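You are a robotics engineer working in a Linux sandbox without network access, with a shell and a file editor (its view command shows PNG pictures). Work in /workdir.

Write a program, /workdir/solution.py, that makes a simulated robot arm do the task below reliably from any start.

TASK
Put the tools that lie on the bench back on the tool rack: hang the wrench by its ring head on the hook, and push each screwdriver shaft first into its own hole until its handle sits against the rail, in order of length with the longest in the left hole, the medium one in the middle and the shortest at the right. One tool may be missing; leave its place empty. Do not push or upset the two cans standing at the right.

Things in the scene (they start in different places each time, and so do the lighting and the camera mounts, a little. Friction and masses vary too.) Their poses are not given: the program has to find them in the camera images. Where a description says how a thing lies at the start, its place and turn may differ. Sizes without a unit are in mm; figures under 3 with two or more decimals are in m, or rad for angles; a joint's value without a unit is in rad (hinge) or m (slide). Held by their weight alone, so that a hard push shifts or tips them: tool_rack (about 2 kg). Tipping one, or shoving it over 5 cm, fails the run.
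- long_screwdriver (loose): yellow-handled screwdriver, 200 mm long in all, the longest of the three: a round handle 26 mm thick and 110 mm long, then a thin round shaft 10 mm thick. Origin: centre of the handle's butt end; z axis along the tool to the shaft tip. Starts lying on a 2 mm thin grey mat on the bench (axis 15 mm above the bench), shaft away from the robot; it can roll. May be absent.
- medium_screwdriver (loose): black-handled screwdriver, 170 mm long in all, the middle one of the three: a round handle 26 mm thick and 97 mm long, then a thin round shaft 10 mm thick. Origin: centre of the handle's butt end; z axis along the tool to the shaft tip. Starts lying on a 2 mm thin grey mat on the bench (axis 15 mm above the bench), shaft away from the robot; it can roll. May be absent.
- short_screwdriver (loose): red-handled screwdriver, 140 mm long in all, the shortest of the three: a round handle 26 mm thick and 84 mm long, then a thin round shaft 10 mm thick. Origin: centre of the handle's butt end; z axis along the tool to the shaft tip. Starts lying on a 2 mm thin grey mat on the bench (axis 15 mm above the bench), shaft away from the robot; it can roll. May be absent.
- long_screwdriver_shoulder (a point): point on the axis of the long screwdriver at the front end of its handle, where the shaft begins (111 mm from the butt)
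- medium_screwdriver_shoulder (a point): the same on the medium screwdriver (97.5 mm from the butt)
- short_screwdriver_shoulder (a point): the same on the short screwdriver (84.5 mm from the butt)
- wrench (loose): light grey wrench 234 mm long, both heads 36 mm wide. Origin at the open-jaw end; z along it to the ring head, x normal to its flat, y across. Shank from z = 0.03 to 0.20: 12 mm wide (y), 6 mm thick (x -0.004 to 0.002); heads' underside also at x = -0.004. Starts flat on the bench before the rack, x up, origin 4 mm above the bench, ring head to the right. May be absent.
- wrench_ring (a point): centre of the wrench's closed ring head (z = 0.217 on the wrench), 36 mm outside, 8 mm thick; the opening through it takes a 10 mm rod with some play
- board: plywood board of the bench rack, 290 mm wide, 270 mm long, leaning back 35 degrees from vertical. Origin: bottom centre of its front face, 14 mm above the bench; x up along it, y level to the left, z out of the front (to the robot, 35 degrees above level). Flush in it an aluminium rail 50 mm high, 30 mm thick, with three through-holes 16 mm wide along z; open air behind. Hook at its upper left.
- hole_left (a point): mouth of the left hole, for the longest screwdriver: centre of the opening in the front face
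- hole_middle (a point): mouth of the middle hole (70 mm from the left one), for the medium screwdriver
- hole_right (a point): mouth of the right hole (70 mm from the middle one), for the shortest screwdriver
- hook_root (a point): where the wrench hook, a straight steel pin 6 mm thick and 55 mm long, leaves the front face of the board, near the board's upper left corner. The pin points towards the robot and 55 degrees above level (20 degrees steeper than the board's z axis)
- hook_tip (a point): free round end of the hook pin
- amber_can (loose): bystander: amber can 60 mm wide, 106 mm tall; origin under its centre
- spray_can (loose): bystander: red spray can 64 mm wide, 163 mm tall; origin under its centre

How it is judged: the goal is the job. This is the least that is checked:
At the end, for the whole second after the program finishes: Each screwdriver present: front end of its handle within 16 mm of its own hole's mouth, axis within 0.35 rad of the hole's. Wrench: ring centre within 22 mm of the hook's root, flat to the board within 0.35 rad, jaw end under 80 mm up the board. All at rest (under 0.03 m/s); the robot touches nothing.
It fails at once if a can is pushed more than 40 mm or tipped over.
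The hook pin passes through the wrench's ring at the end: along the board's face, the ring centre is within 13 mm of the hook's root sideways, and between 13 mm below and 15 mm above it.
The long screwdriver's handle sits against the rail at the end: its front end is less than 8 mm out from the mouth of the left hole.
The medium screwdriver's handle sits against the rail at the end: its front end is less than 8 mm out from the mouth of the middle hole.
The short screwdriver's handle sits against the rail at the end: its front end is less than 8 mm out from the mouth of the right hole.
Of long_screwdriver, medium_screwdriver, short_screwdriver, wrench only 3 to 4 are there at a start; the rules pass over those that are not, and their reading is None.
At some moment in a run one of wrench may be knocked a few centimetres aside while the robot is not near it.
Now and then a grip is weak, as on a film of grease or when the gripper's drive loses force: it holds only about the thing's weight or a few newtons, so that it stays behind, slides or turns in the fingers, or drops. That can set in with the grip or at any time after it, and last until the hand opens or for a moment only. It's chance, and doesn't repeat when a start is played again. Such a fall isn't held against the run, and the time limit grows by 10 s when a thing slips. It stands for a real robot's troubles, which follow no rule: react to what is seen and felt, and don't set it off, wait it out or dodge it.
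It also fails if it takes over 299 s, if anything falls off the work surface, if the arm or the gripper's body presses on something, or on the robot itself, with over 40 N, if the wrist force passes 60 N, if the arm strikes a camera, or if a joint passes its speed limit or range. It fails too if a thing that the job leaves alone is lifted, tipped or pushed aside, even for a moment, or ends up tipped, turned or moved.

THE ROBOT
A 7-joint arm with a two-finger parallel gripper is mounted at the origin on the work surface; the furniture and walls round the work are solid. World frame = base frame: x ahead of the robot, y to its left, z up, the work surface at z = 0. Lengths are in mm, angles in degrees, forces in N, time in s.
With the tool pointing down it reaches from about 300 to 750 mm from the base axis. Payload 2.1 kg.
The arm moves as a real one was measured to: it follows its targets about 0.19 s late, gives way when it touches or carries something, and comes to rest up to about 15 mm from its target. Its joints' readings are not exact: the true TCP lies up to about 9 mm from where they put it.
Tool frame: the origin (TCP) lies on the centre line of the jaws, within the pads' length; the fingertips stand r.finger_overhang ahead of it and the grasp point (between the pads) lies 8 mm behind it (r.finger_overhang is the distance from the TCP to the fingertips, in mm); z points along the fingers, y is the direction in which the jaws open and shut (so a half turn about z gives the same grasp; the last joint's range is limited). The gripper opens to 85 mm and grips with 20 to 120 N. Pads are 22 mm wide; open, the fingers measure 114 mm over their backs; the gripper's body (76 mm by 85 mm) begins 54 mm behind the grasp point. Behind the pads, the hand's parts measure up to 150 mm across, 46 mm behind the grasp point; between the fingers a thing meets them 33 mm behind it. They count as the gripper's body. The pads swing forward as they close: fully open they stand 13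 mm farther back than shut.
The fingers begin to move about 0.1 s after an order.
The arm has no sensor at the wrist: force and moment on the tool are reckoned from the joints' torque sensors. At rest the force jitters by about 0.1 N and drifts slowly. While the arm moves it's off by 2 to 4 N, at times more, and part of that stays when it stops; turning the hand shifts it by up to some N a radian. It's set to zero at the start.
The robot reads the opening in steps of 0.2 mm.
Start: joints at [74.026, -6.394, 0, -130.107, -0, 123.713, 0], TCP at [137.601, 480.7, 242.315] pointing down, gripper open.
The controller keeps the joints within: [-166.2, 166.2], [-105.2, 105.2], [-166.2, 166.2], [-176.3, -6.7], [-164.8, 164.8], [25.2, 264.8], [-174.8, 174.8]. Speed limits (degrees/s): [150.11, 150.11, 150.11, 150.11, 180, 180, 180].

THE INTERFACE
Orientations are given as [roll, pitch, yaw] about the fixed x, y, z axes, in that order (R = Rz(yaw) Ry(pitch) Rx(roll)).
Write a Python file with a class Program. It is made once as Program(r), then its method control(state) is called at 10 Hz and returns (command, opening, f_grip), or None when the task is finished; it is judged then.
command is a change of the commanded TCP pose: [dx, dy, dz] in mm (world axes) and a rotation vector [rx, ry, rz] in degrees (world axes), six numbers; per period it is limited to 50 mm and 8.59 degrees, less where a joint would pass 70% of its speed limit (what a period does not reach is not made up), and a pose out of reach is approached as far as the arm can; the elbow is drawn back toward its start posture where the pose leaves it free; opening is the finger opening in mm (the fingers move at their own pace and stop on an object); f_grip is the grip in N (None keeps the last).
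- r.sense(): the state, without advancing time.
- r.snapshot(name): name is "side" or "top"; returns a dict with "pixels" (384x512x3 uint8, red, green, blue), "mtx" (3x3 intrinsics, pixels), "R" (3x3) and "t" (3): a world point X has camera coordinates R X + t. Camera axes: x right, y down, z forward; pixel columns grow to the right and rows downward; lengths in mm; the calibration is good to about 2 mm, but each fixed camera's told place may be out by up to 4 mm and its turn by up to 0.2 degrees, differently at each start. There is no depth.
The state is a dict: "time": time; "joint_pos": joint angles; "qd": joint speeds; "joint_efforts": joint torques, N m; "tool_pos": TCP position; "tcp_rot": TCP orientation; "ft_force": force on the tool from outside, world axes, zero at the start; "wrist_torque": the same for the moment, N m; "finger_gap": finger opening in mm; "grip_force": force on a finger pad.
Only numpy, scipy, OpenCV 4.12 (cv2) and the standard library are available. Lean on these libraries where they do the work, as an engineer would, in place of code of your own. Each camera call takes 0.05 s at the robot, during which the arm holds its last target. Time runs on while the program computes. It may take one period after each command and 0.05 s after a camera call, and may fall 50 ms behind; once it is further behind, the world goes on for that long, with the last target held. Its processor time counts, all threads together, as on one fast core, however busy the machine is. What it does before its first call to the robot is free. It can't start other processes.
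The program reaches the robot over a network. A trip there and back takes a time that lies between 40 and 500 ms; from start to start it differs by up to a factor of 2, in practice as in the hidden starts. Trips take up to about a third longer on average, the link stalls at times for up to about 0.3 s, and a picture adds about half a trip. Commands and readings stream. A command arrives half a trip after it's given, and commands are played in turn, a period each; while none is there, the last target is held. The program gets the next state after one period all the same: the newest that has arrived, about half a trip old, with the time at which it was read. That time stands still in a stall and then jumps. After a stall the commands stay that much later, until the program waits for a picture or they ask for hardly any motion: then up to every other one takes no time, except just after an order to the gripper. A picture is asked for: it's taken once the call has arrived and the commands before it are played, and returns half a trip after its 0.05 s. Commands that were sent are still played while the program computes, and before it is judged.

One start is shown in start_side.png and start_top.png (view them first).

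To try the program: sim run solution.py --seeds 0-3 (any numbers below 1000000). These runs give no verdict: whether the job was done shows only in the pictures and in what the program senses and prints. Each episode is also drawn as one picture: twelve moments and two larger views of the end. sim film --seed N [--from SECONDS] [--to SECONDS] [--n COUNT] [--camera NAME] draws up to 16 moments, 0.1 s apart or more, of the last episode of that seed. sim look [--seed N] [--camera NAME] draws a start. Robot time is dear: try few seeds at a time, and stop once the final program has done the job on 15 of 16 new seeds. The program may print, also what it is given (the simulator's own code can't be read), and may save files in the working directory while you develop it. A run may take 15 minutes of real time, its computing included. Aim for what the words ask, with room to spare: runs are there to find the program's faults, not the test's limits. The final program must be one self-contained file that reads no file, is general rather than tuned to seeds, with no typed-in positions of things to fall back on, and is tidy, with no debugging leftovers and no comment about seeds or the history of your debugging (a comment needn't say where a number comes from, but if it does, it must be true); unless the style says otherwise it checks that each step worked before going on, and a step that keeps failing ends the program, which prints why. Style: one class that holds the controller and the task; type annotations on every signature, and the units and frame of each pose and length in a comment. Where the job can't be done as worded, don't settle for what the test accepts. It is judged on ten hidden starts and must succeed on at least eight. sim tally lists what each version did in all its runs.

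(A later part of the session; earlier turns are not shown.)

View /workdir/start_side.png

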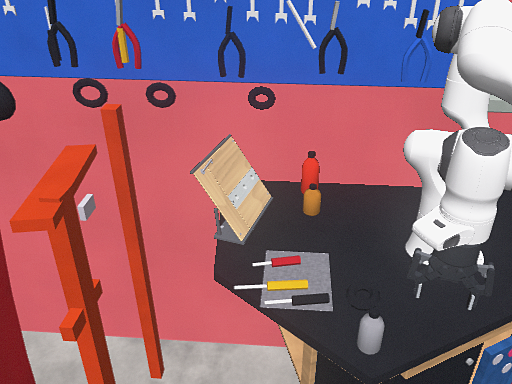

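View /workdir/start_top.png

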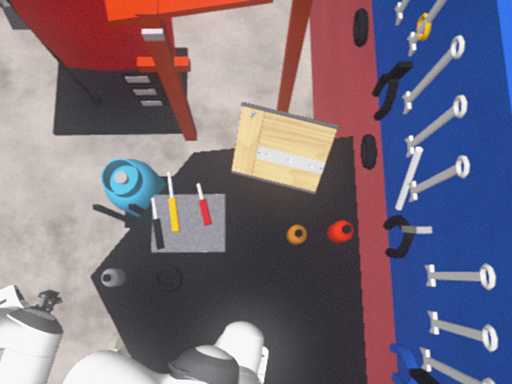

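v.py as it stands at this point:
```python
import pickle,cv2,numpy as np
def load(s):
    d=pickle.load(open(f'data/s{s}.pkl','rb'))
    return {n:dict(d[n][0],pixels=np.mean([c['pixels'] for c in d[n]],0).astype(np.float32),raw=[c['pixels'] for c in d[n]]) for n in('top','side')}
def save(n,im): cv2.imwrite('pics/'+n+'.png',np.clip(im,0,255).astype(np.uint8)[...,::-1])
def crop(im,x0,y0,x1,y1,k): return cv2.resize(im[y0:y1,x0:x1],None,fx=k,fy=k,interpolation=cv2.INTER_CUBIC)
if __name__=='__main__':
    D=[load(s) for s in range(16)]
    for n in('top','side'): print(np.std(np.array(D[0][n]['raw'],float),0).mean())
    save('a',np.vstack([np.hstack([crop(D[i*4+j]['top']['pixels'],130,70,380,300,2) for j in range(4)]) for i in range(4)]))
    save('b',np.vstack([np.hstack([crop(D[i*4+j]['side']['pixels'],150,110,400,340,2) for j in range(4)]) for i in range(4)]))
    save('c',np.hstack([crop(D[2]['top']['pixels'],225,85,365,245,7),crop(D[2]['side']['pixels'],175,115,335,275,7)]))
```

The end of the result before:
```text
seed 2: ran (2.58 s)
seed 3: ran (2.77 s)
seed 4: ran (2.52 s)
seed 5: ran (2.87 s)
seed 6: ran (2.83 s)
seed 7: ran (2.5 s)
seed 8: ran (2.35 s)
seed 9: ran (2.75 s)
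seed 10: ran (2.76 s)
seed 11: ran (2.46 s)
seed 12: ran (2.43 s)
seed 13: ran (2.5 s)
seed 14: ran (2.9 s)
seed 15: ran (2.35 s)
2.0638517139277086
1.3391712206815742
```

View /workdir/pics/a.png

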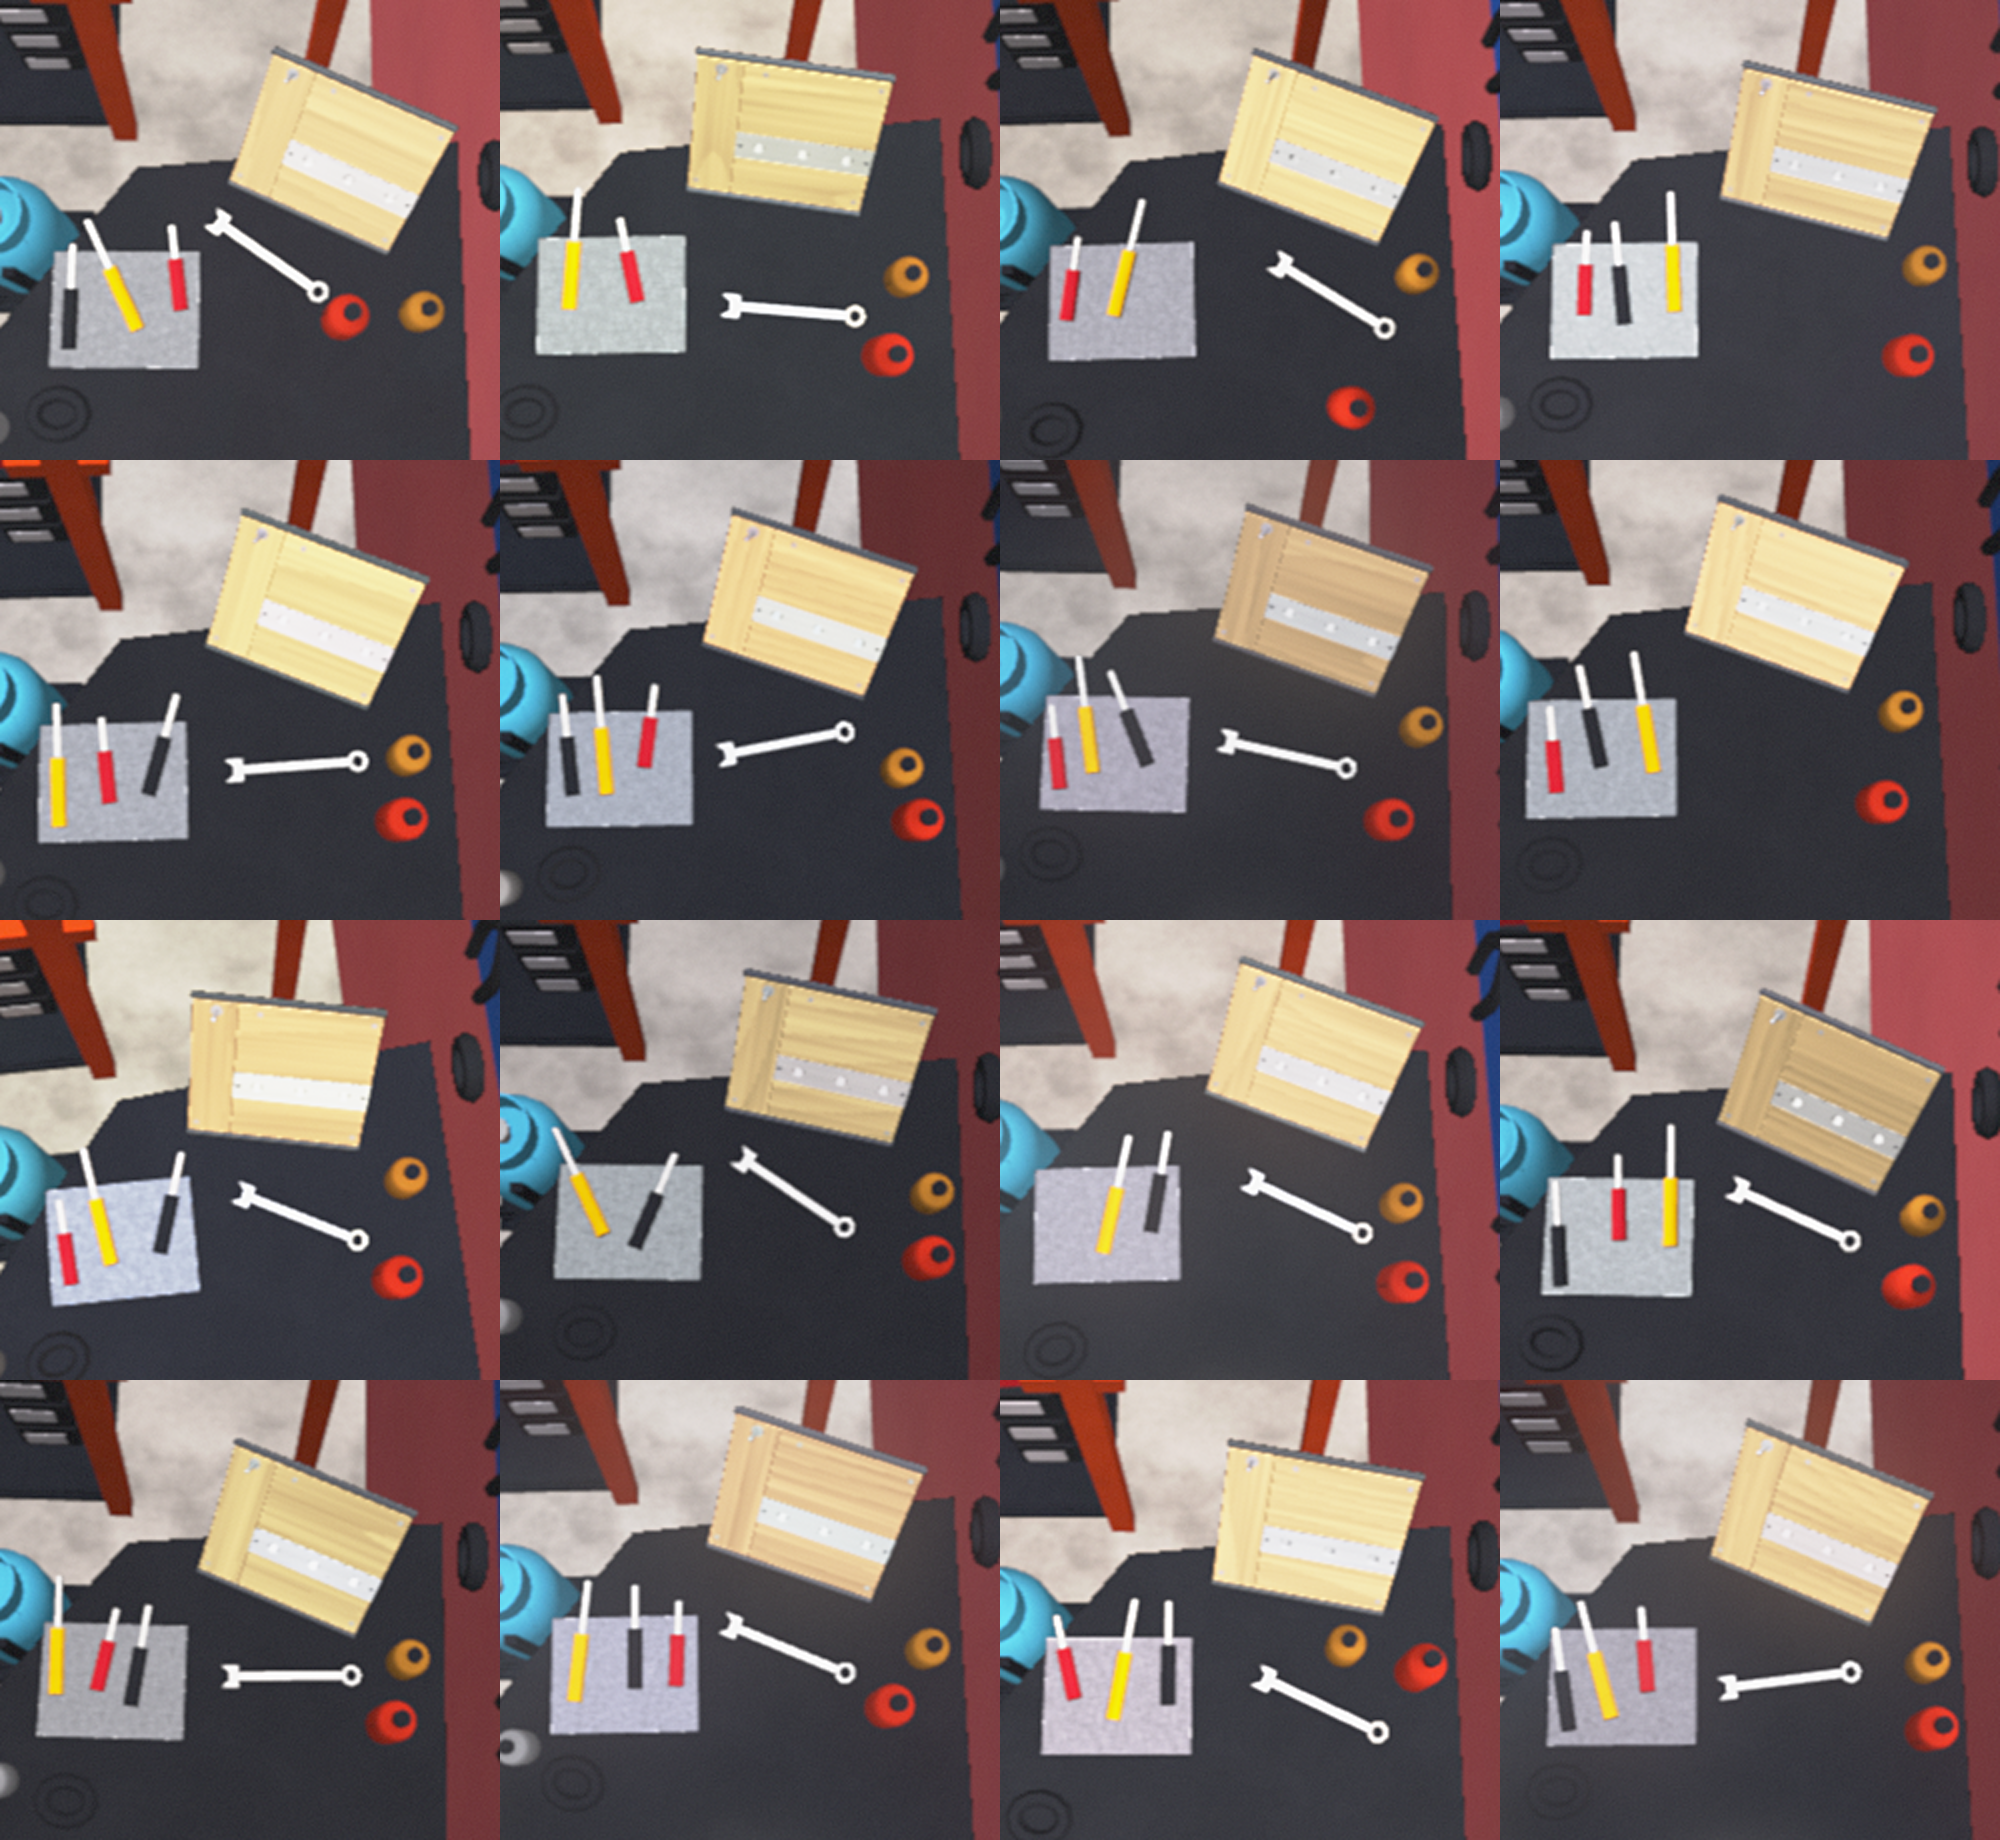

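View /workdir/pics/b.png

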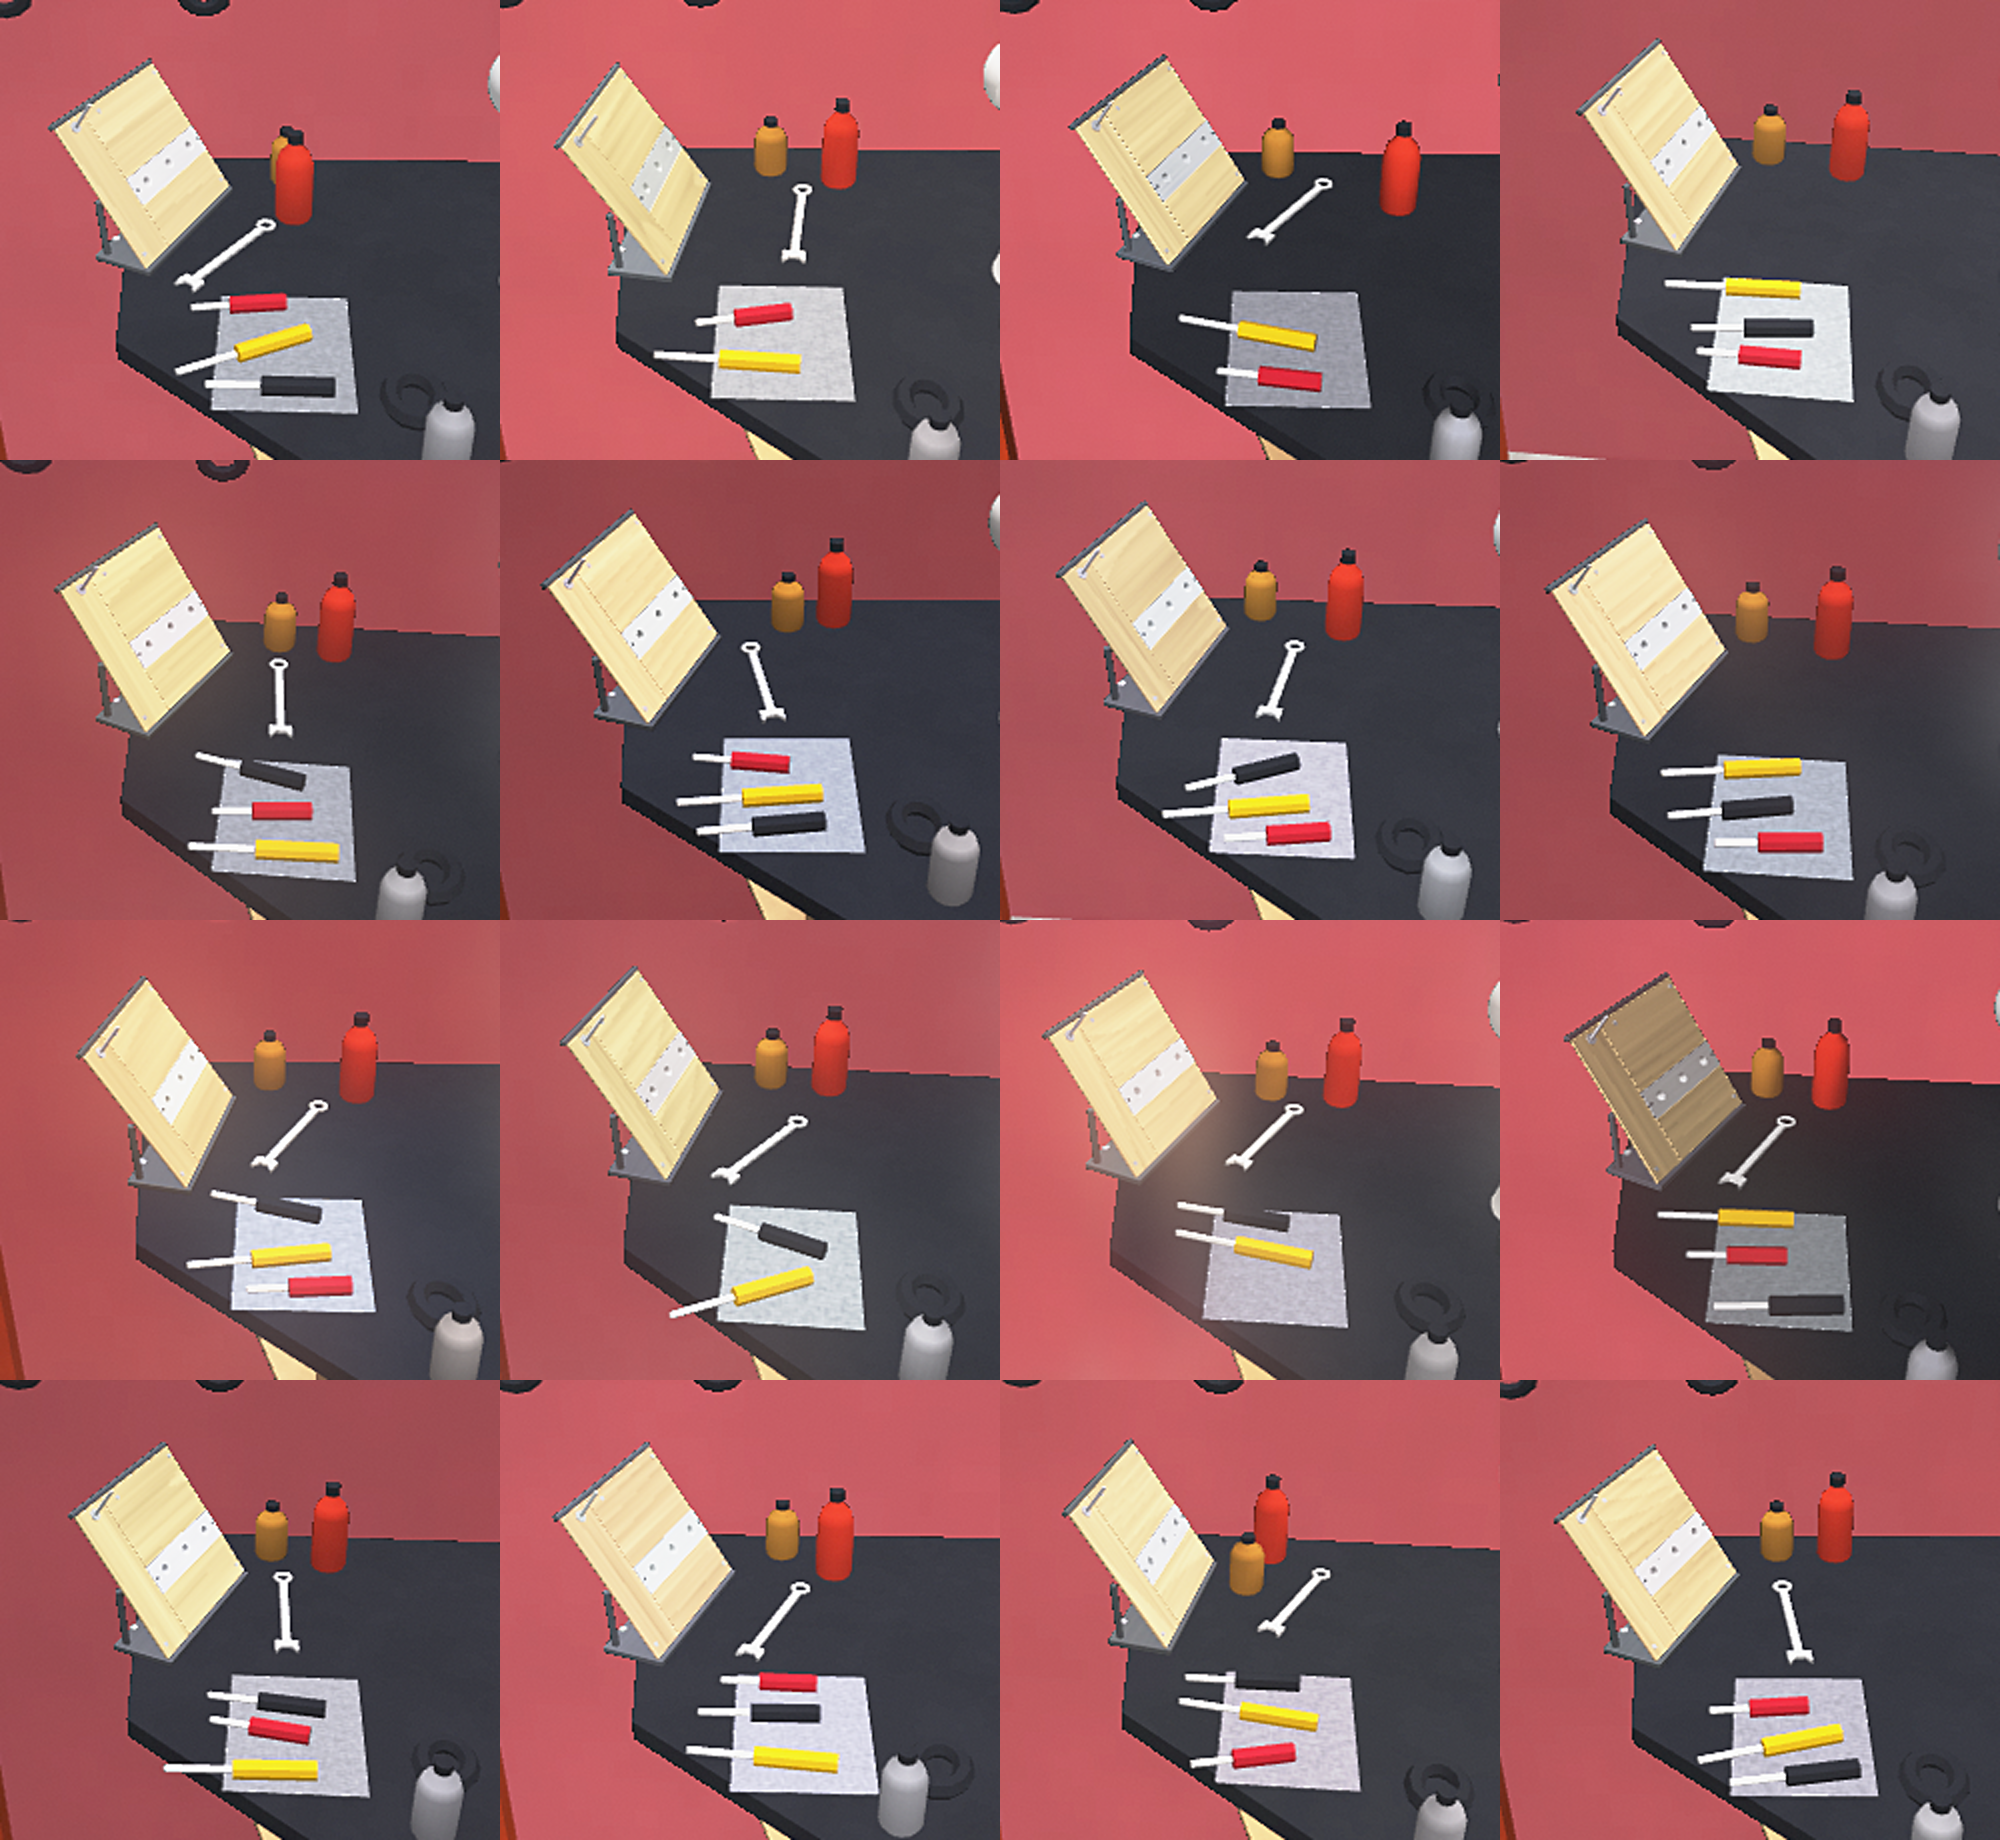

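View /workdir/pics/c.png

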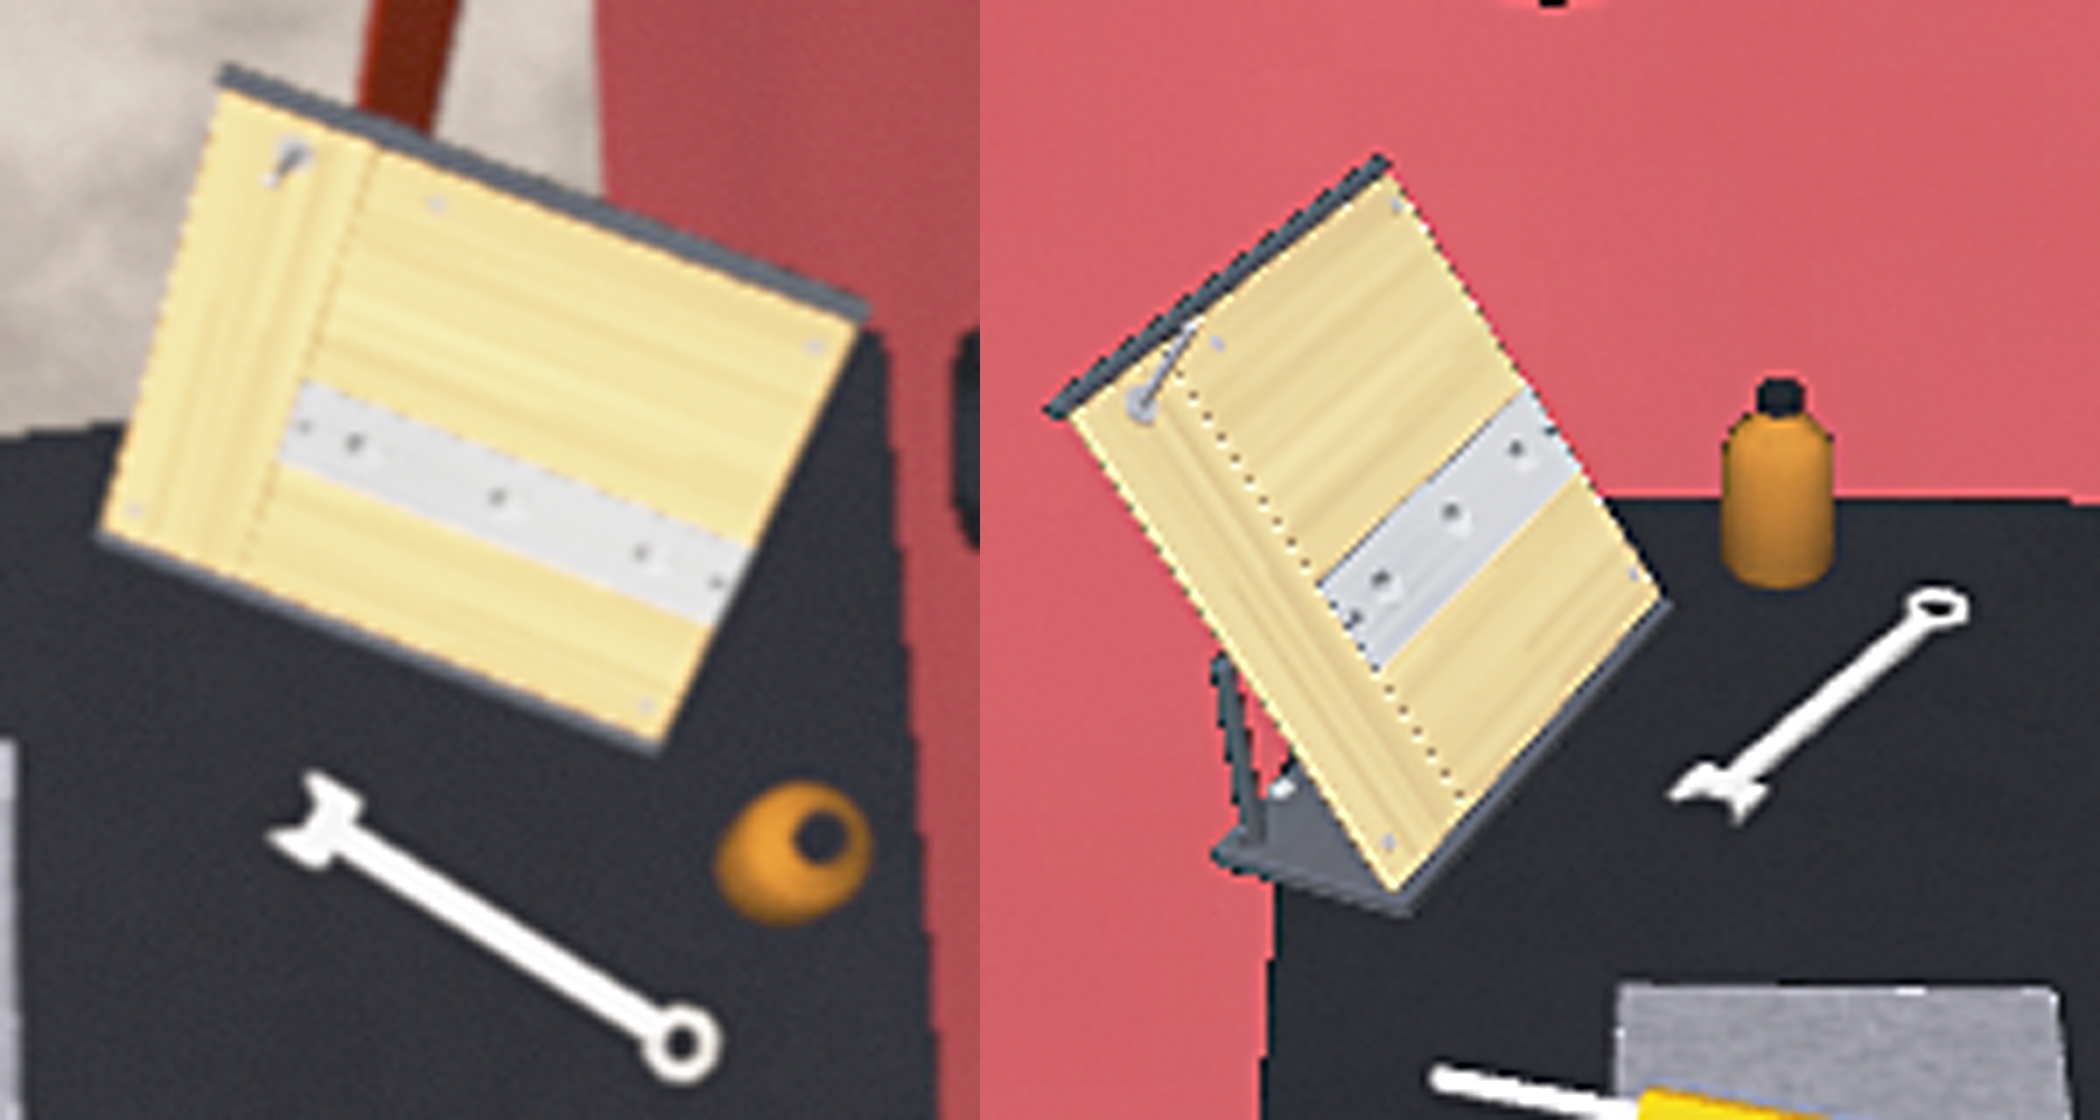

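```bash
cd /workdir; cat > b.py <<'E'
from v import *
from scipy.optimize import least_squares
from scipy.spatial.transform import Rotation as Rot
from scipy.ndimage import map_coordinates
np.set_printoptions(precision=2,suppress=True,linewidth=160)
def proj(c,X):
    p=(X@c['R'].T+c['t'])@c['mtx'].T; return p[...,:2]/p[...,2:]
def back(c,uv,z):
    o=-c['R'].T@c['t']; d=np.c_[uv,np.ones(len(uv))]@np.linalg.inv(c['mtx']).T@c['R']
    return o+d*((z-o[2])/d[:,2])[:,None]
def samp(im,uv):
    return np.stack([map_coordinates(im[...,k],[uv[...,1],uv[...,0]],order=1,mode='nearest') for k in range(3)],-1)
L=np.radians(35)
def bpose(p):
    R=Rot.from_euler('z',p[2],degrees=True).as_matrix()@np.array([[np.sin(L),0,-np.cos(L)],[0,1,0],[np.cos(L),0,np.sin(L)]])
    return R,np.array([p[0],p[1],14])
def adj(c,e):
    o=-c['R'].T@c['t']+e[:3]; R=c['R']@Rot.from_rotvec(e[3:],degrees=True).as_matrix()
    return dict(c,R=R,t=-R@o)
def fit(D):
    c=D['top']; hsv=cv2.cvtColor(c['pixels'].astype(np.uint8),cv2.COLOR_RGB2HSV)
    m=cv2.inRange(hsv,(13,50,90),(32,160,255)); m=cv2.morphologyEx(m,cv2.MORPH_OPEN,np.ones((3,3)))
    cs,_=cv2.findContours(m,cv2.RETR_EXTERNAL,cv2.CHAIN_APPROX_NONE)
    q=cv2.approxPolyN(cv2.convexHull(max(cs,key=cv2.contourArea)),4).reshape(4,2).astype(float)
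    q=q[np.argsort(back(c,q,0)[:,0])]
    lo=back(c,q[:2],14); hi=back(c,q[2:],14+270*np.cos(L))
    lo=lo[np.argsort(lo[:,1])];hi=hi[np.argsort(hi[:,1])]
    y=lo[1]-lo[0]+hi[1]-hi[0]
    x=np.r_[lo.mean(0)[:2],np.degrees(np.arctan2(-y[0],y[1])),np.zeros(12)]
    s=np.linspace(.06,.94,60)[:,None]
    C=np.array([[0,-145,0],[0,145,0],[270,145,0],[270,-145,0.]])
    P=np.vstack([C[i]+(C[(i+1)%4]-C[i])*s for i in range(4)]); T=np.vstack([np.tile(C[(i+1)%4]-C[i],(60,1))/280 for i in range(4)])
    for it in range(4):
        obs=[]
        R,o=bpose(x)
        for k,n in enumerate(('top','side')):
            c=adj(D[n],x[3+6*k:9+6*k]); u=proj(c,P@R.T+o); t=proj(c,(P+T)@R.T+o)-u; t/=np.linalg.norm(t,axis=1)[:,None]; nr=np.c_[t[:,1],-t[:,0]]
            nr*=np.sign(((u-u.mean(0))*nr).sum(1))[:,None]
            w=[5,3,2.5,2.5][it]; d=np.arange(-w,w+.01,.25)
            pr=samp(c['pixels'],u[:,None]+nr[:,None]*d[None,:,None])
            g=np.linalg.norm(pr[:,4:]-pr[:,:-4],axis=2); g=np.maximum(g-.6*g.max(1,keepdims=True),0)
            e=(g*d[2:-2]).sum(1)/g.sum(1)
            obs.append((u+nr*e[:,None],nr))
        def res(x):
            R,o=bpose(x); r=[]
            for k,n in enumerate(('top','side')):
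                r.append(((proj(adj(D[n],x[3+6*k:9+6*k]),P@R.T+o)-obs[k][0])*obs[k][1]).sum(1)/.5)
            return np.r_[r[0],r[1],x[3:]/np.tile([2.5]*3+[.1]*3,2)]
        x=least_squares(res,x,loss='soft_l1').x
    return x,-res(x)[:480].reshape(8,60).mean(1)*.5
if __name__=='__main__':
    ims={'top':[],'side':[]}
    for s in range(16):
        D=load(s); x,r=fit(D); print(s,x[:6],x[9:12],r)
        R,o=bpose(x); X,Y=np.meshgrid(np.arange(300,-20,-.5),np.arange(160,-160,-.5),indexing='ij')
        for k,n in enumerate(ims):
            ims[n].append(samp(D[n]['pixels'],proj(adj(D[n],x[3+6*k:9+6*k]),np.stack([X,Y,0*X],-1)@R.T+o)))
    save('a',np.hstack([np.mean(ims[n],0) for n in ims]))
    save('b',cv2.resize(np.vstack([np.hstack(ims[n][i:i+6]) for i in(0,6) for n in ims]),None,fx=.5,fy=.5))
E
python3 b.py
```

View /workdir/pics/a.png

View /workdir/pics/b.png

```text
0 [ 568.58 -159.71  -25.06    1.18  -13.71   22.96] [-1.19 13.71 51.55] [-0.01 -0.   -0.01 -0.01 -0.11  0.09 -0.14  0.1 ]
1 [ 559.39 -117.08   -9.52   -0.87   -4.63   22.41] [ 0.87  4.63 16.05] [ 0.05 -0.06  0.02 -0.06 -0.13  0.04 -0.06  0.04]
2 [ 548.5  -156.27  -23.93    9.5   -14.52   23.91] [-9.5  14.52 54.99] [-0.15  0.09 -0.12  0.08 -0.12  0.07 -0.1   0.08]
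3 [ 542.9  -159.54  -15.58    0.69   -8.84   20.83] [-0.69  8.84 30.86] [-0.01 -0.02 -0.01 -0.02 -0.14  0.05 -0.08  0.07]
4 [ 575.34 -148.49  -23.87    7.98  -19.53   31.07] [-7.98 19.53 49.92] [-0.14  0.1  -0.12  0.08 -0.11  0.05 -0.17  0.09]
5 [ 565.18 -135.7   -20.58    8.74  -17.34   30.86] [-8.74 17.34 46.53] [-0.16  0.1  -0.12  0.09 -0.11  0.05 -0.11  0.08]
6 [ 556.13 -154.4   -19.32    5.18  -15.41   31.15] [-5.18 15.41 36.49] [-0.17  0.1  -0.12  0.09 -0.11  0.04 -0.09  0.07]
7 [ 555.14 -129.62  -21.57   11.86  -13.72   27.01] [-11.86  13.73  49.53] [-0.15  0.09 -0.12  0.09 -0.11  0.05 -0.14  0.08]
8 [ 545.91 -126.93  -12.44    5.18  -14.47   24.05] [-5.18 14.47 41.58] [-0.18  0.11 -0.11  0.08 -0.11  0.04 -0.08  0.07]
9 [ 574.26 -154.88  -12.43    4.1   -13.4    30.37] [-4.1  13.4  45.07] [-0.16  0.11 -0.11  0.09 -0.1   0.04 -0.08  0.07]
10 [ 582.59 -161.59  -22.78    0.91  -15.3    25.52] [-0.91 15.3  43.6 ] [ 0.   -0.02 -0.   -0.03 -0.1   0.07 -0.14  0.09]
11 [ 548.8  -143.47  -24.09    1.19   -3.38   23.48] [-1.19  3.38 11.65] [ 0.02 -0.02  0.   -0.02 -0.06  0.06 -0.17  0.04]
12 [ 544.86 -125.15  -22.1     7.97  -15.2    30.78] [-7.97 15.2  40.85] [-0.13  0.09 -0.11  0.07 -0.12  0.05 -0.09  0.07]
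13 [ 571.33 -128.64  -20.81    1.96  -14.51   27.49] [-1.96 14.51 32.18] [-0.15  0.08 -0.1   0.06 -0.19  0.05 -0.09  0.09]
14 [ 571.28 -151.74  -11.07    5.98  -19.75   24.37] [-5.98 19.75 43.15] [-0.16  0.08 -0.12  0.08 -0.1   0.05 -0.08  0.08]
15 [ 561.68 -132.4   -24.54    6.05  -14.97   30.91] [-6.05 14.97 47.31] [-0.14  0.1  -0.12  0.08 -0.11  0.06 -0.12  0.07]
```

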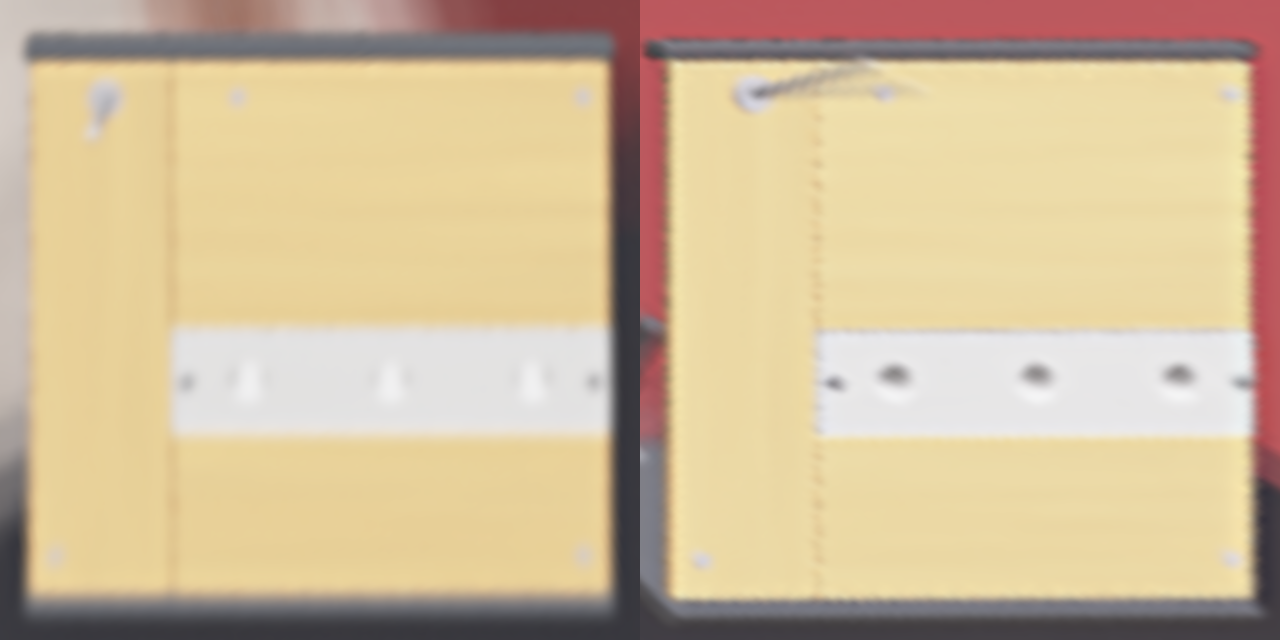

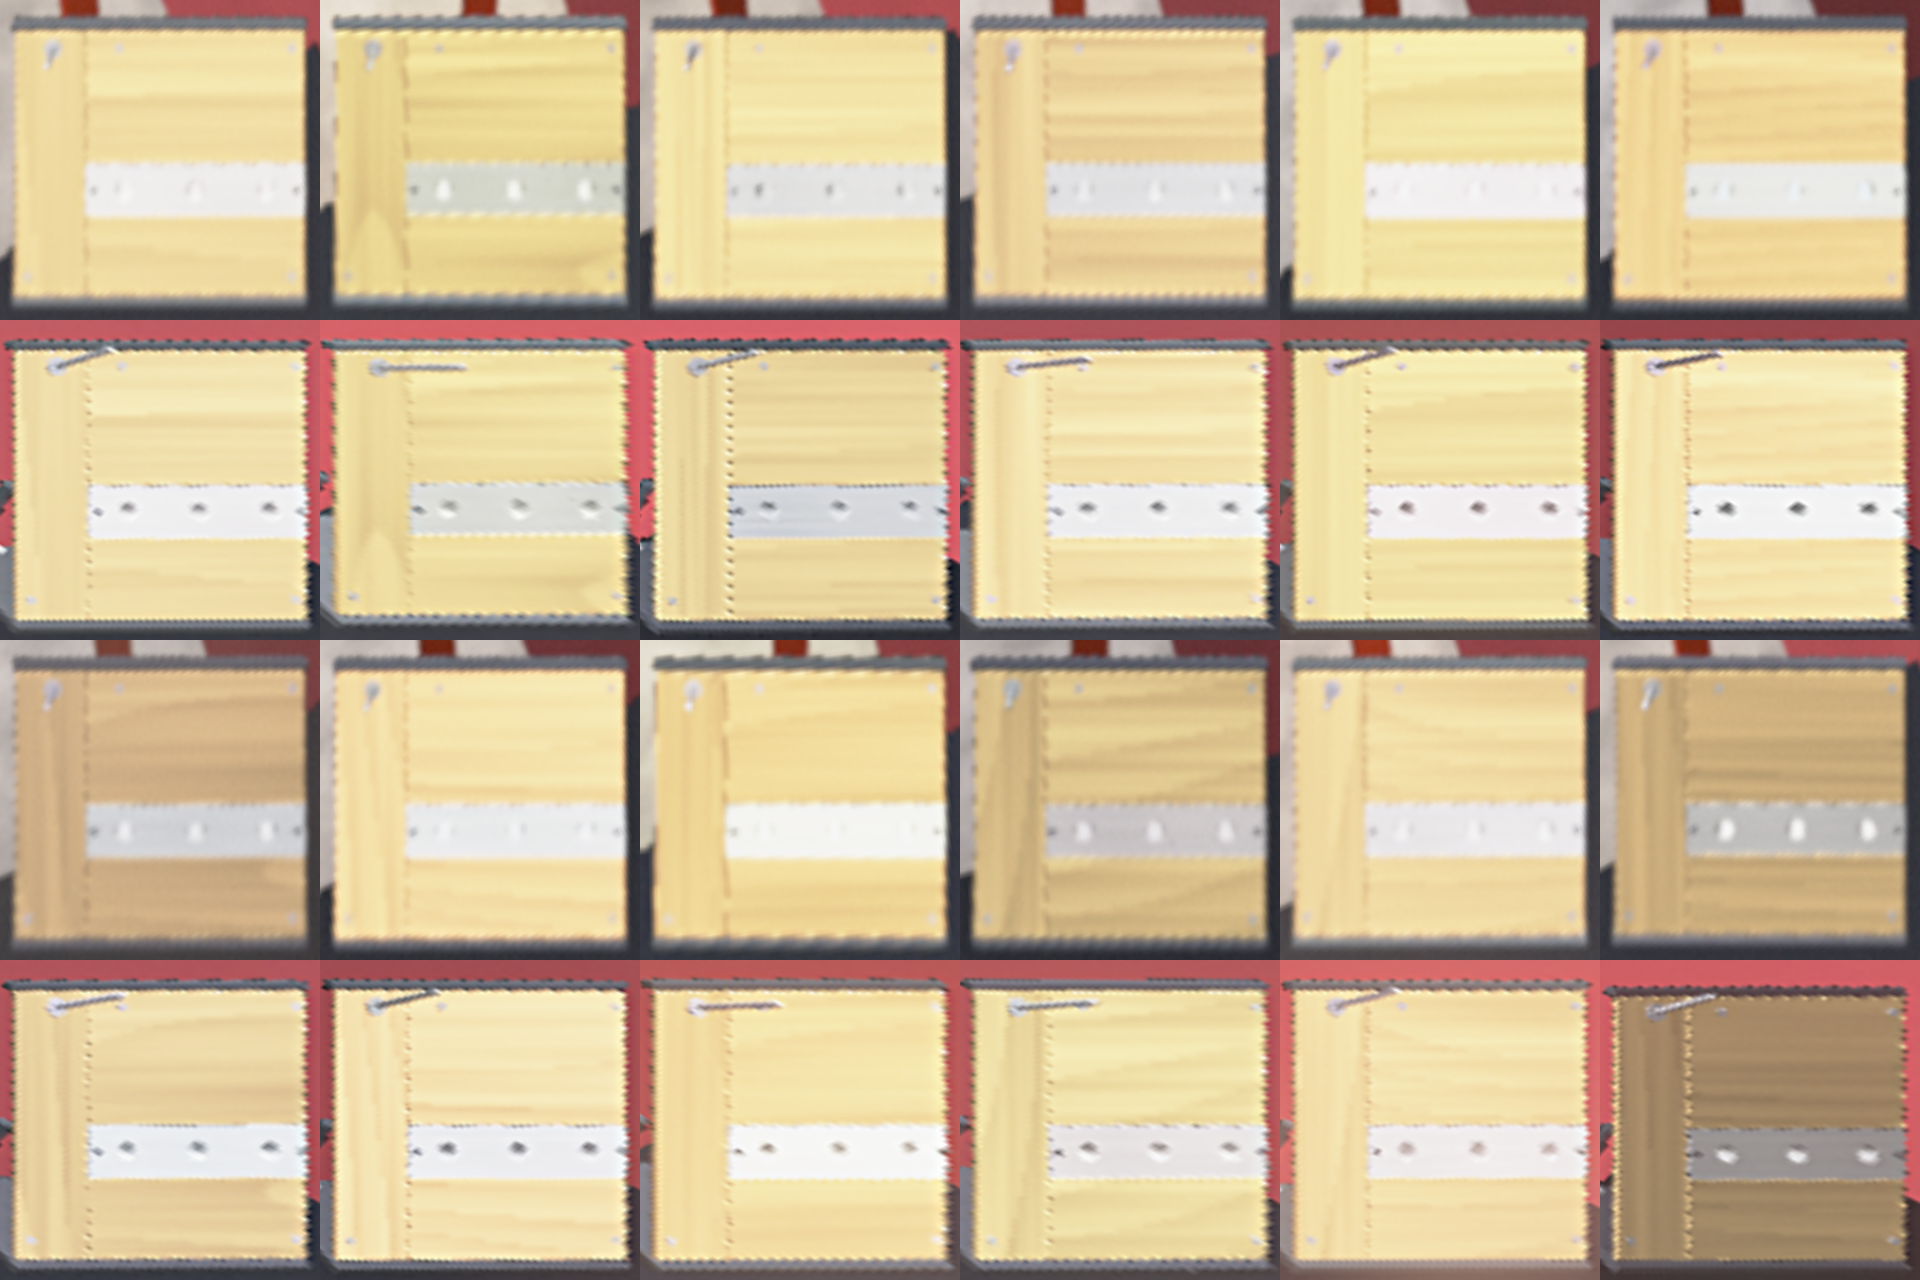

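```bash
cd /workdir; cat > b2.py <<'E'
from b import *
import sys
G=float(sys.argv[1])
# edges: axis fixed(0:x,1:y), value, range of other
E=[(0,0,-135,135),(0,270,-135,20),(1,145,10,255),(1,-145,10,255),(0,85,-135,65),(0,135,-135,65),(1,73,90,130)]
def pts(off):
    P=[];T=[]
    for (a,v,l,h),o in zip(E,off):
        p=np.zeros((50,3));p[:,a]=v+o;p[:,1-a]=np.linspace(l,h,50);P.append(p);t=np.zeros((50,3));t[:,1-a]=1;T.append(t)
    return np.vstack(P),np.vstack(T)
OB=[];X=[];DD=[]
for s in range(16):
    D=load(s);x,_=fit(D);R,o=bpose(x);P,T=pts(np.zeros(7));obs=[]
    for k,n in enumerate(('top','side')):
        c=adj(D[n],x[3+6*k:9+6*k]); u=proj(c,P@R.T+o); t=proj(c,(P+T)@R.T+o)-u; t/=np.linalg.norm(t,axis=1)[:,None]; nr=np.c_[t[:,1],-t[:,0]]
        d=np.arange(-3,3.01,.25)
        pr=samp((c['pixels']/255)**G,u[:,None]+nr[:,None]*d[None,:,None])
        dc=pr[:,-3:].mean(1)-pr[:,:3].mean(1)
        g=np.einsum('ijk,ik->ij',pr[:,4:]-pr[:,:-4],dc); g=np.maximum(g-.4*g.max(1,keepdims=True),0)
        obs.append((u+nr*((g*d[2:-2]).sum(1)/g.sum(1))[:,None],nr))
    OB.append(obs);x[3:]=0;X.append(x);DD.append(D)
def res1(x,off,s):
    R,o=bpose(x); r=[]
    for k,n in enumerate(('top','side')):
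        P,_=pts(off[7*k:7*k+7])
        r.append(((proj(adj(DD[s][n],x[3+6*k:9+6*k]),P@R.T+o)-OB[s][k][0])*OB[s][k][1]).sum(1)/.7)
    return np.r_[r[0],r[1],x[3:]/np.tile([2]*3+[.1]*3,2)]
def res(z):
    off=z[:14]
    return np.r_[np.concatenate([res1(z[14+15*s:29+15*s],off,s) for s in range(16)]),10*(off[2]+off[3]),10*(off[9]+off[10]),10*(off[4]+off[5]-off[11]-off[12]),off/3]
from scipy.sparse import lil_matrix
z=np.r_[np.zeros(14),np.concatenate(X)]
S=lil_matrix((len(res(z)),len(z)));S[:,:14]=1
for s in range(16):S[712*s:712*s+712,14+15*s:29+15*s]=1
z=least_squares(res,z,jac_sparsity=S,loss='soft_l1',x_scale='jac').x
print(z[:14].reshape(2,7)); X=z[14:].reshape(16,15); print(X.mean(0),X.std(0),sep='\n')
print(np.array([res1(X[s],z[:14],s)[:700].reshape(14,50).mean(1)*.7 for s in range(16)]).std(0))
ims={'top':[],'side':[]}
for s in range(16):
    x=X[s];R,o=bpose(x); A,B=np.meshgrid(np.arange(300,-20,-1/3),np.arange(160,-160,-1/3),indexing='ij')
    for k,n in enumerate(ims): ims[n].append(samp(DD[s][n]['pixels'],proj(adj(DD[s][n],x[3+6*k:9+6*k]),np.stack([A,B,0*A],-1)@R.T+o)))
out=[]
for n in ims:
    m=np.mean(ims[n],0); m=np.ascontiguousarray(np.clip((m-120)*1.9,0,255))
    for a,b,r in[(110,35,8),(110,-35,8),(110,-105,8),(250,108,8)]: cv2.circle(m,(int((160-b)*3),int((300-a)*3)),r*3,(255,0,0),1)
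    out.append(m)
save('a',np.hstack(out))
E
python3 b2.py 1; python3 b2.py 2.2
```

View /workdir/pics/a.png

```text
[[-1.78 -6.75 -2.14  2.13 -5.71 -2.06  0.62]
 [ 1.2  -7.51 -2.09  2.1  -4.64 -3.14 -2.19]]
[ 559.74 -124.2   -18.96    0.18    0.92    0.02    0.      0.04   -0.01   -0.18   -1.01    0.97    0.06    0.04    0.02]
[10.98 13.76  5.1   0.75  2.56  1.84  0.06  0.14  0.04  0.75  2.87  4.5   0.07  0.08  0.06]
[0.16 0.08 0.1  0.07 0.1  0.09 0.11 0.19 0.33 0.06 0.04 0.1  0.19 0.06]
[[ 0.06 -8.1  -2.69  2.68 -6.42 -3.48  0.04]
 [ 1.54 -8.63 -2.45  2.45 -5.59 -4.3  -2.24]]
[ 559.73 -123.83  -18.93    0.14    0.96    0.04   -0.01    0.01   -0.02   -0.14   -1.2    -0.11    0.05    0.      0.02]
[11.5  13.3   5.07  0.62  3.08  1.78  0.06  0.09  0.06  0.62  3.99  5.32  0.07  0.1   0.06]
[0.09 0.08 0.1  0.06 0.09 0.1  0.11 0.08 0.29 0.1  0.06 0.12 0.19 0.07]
```

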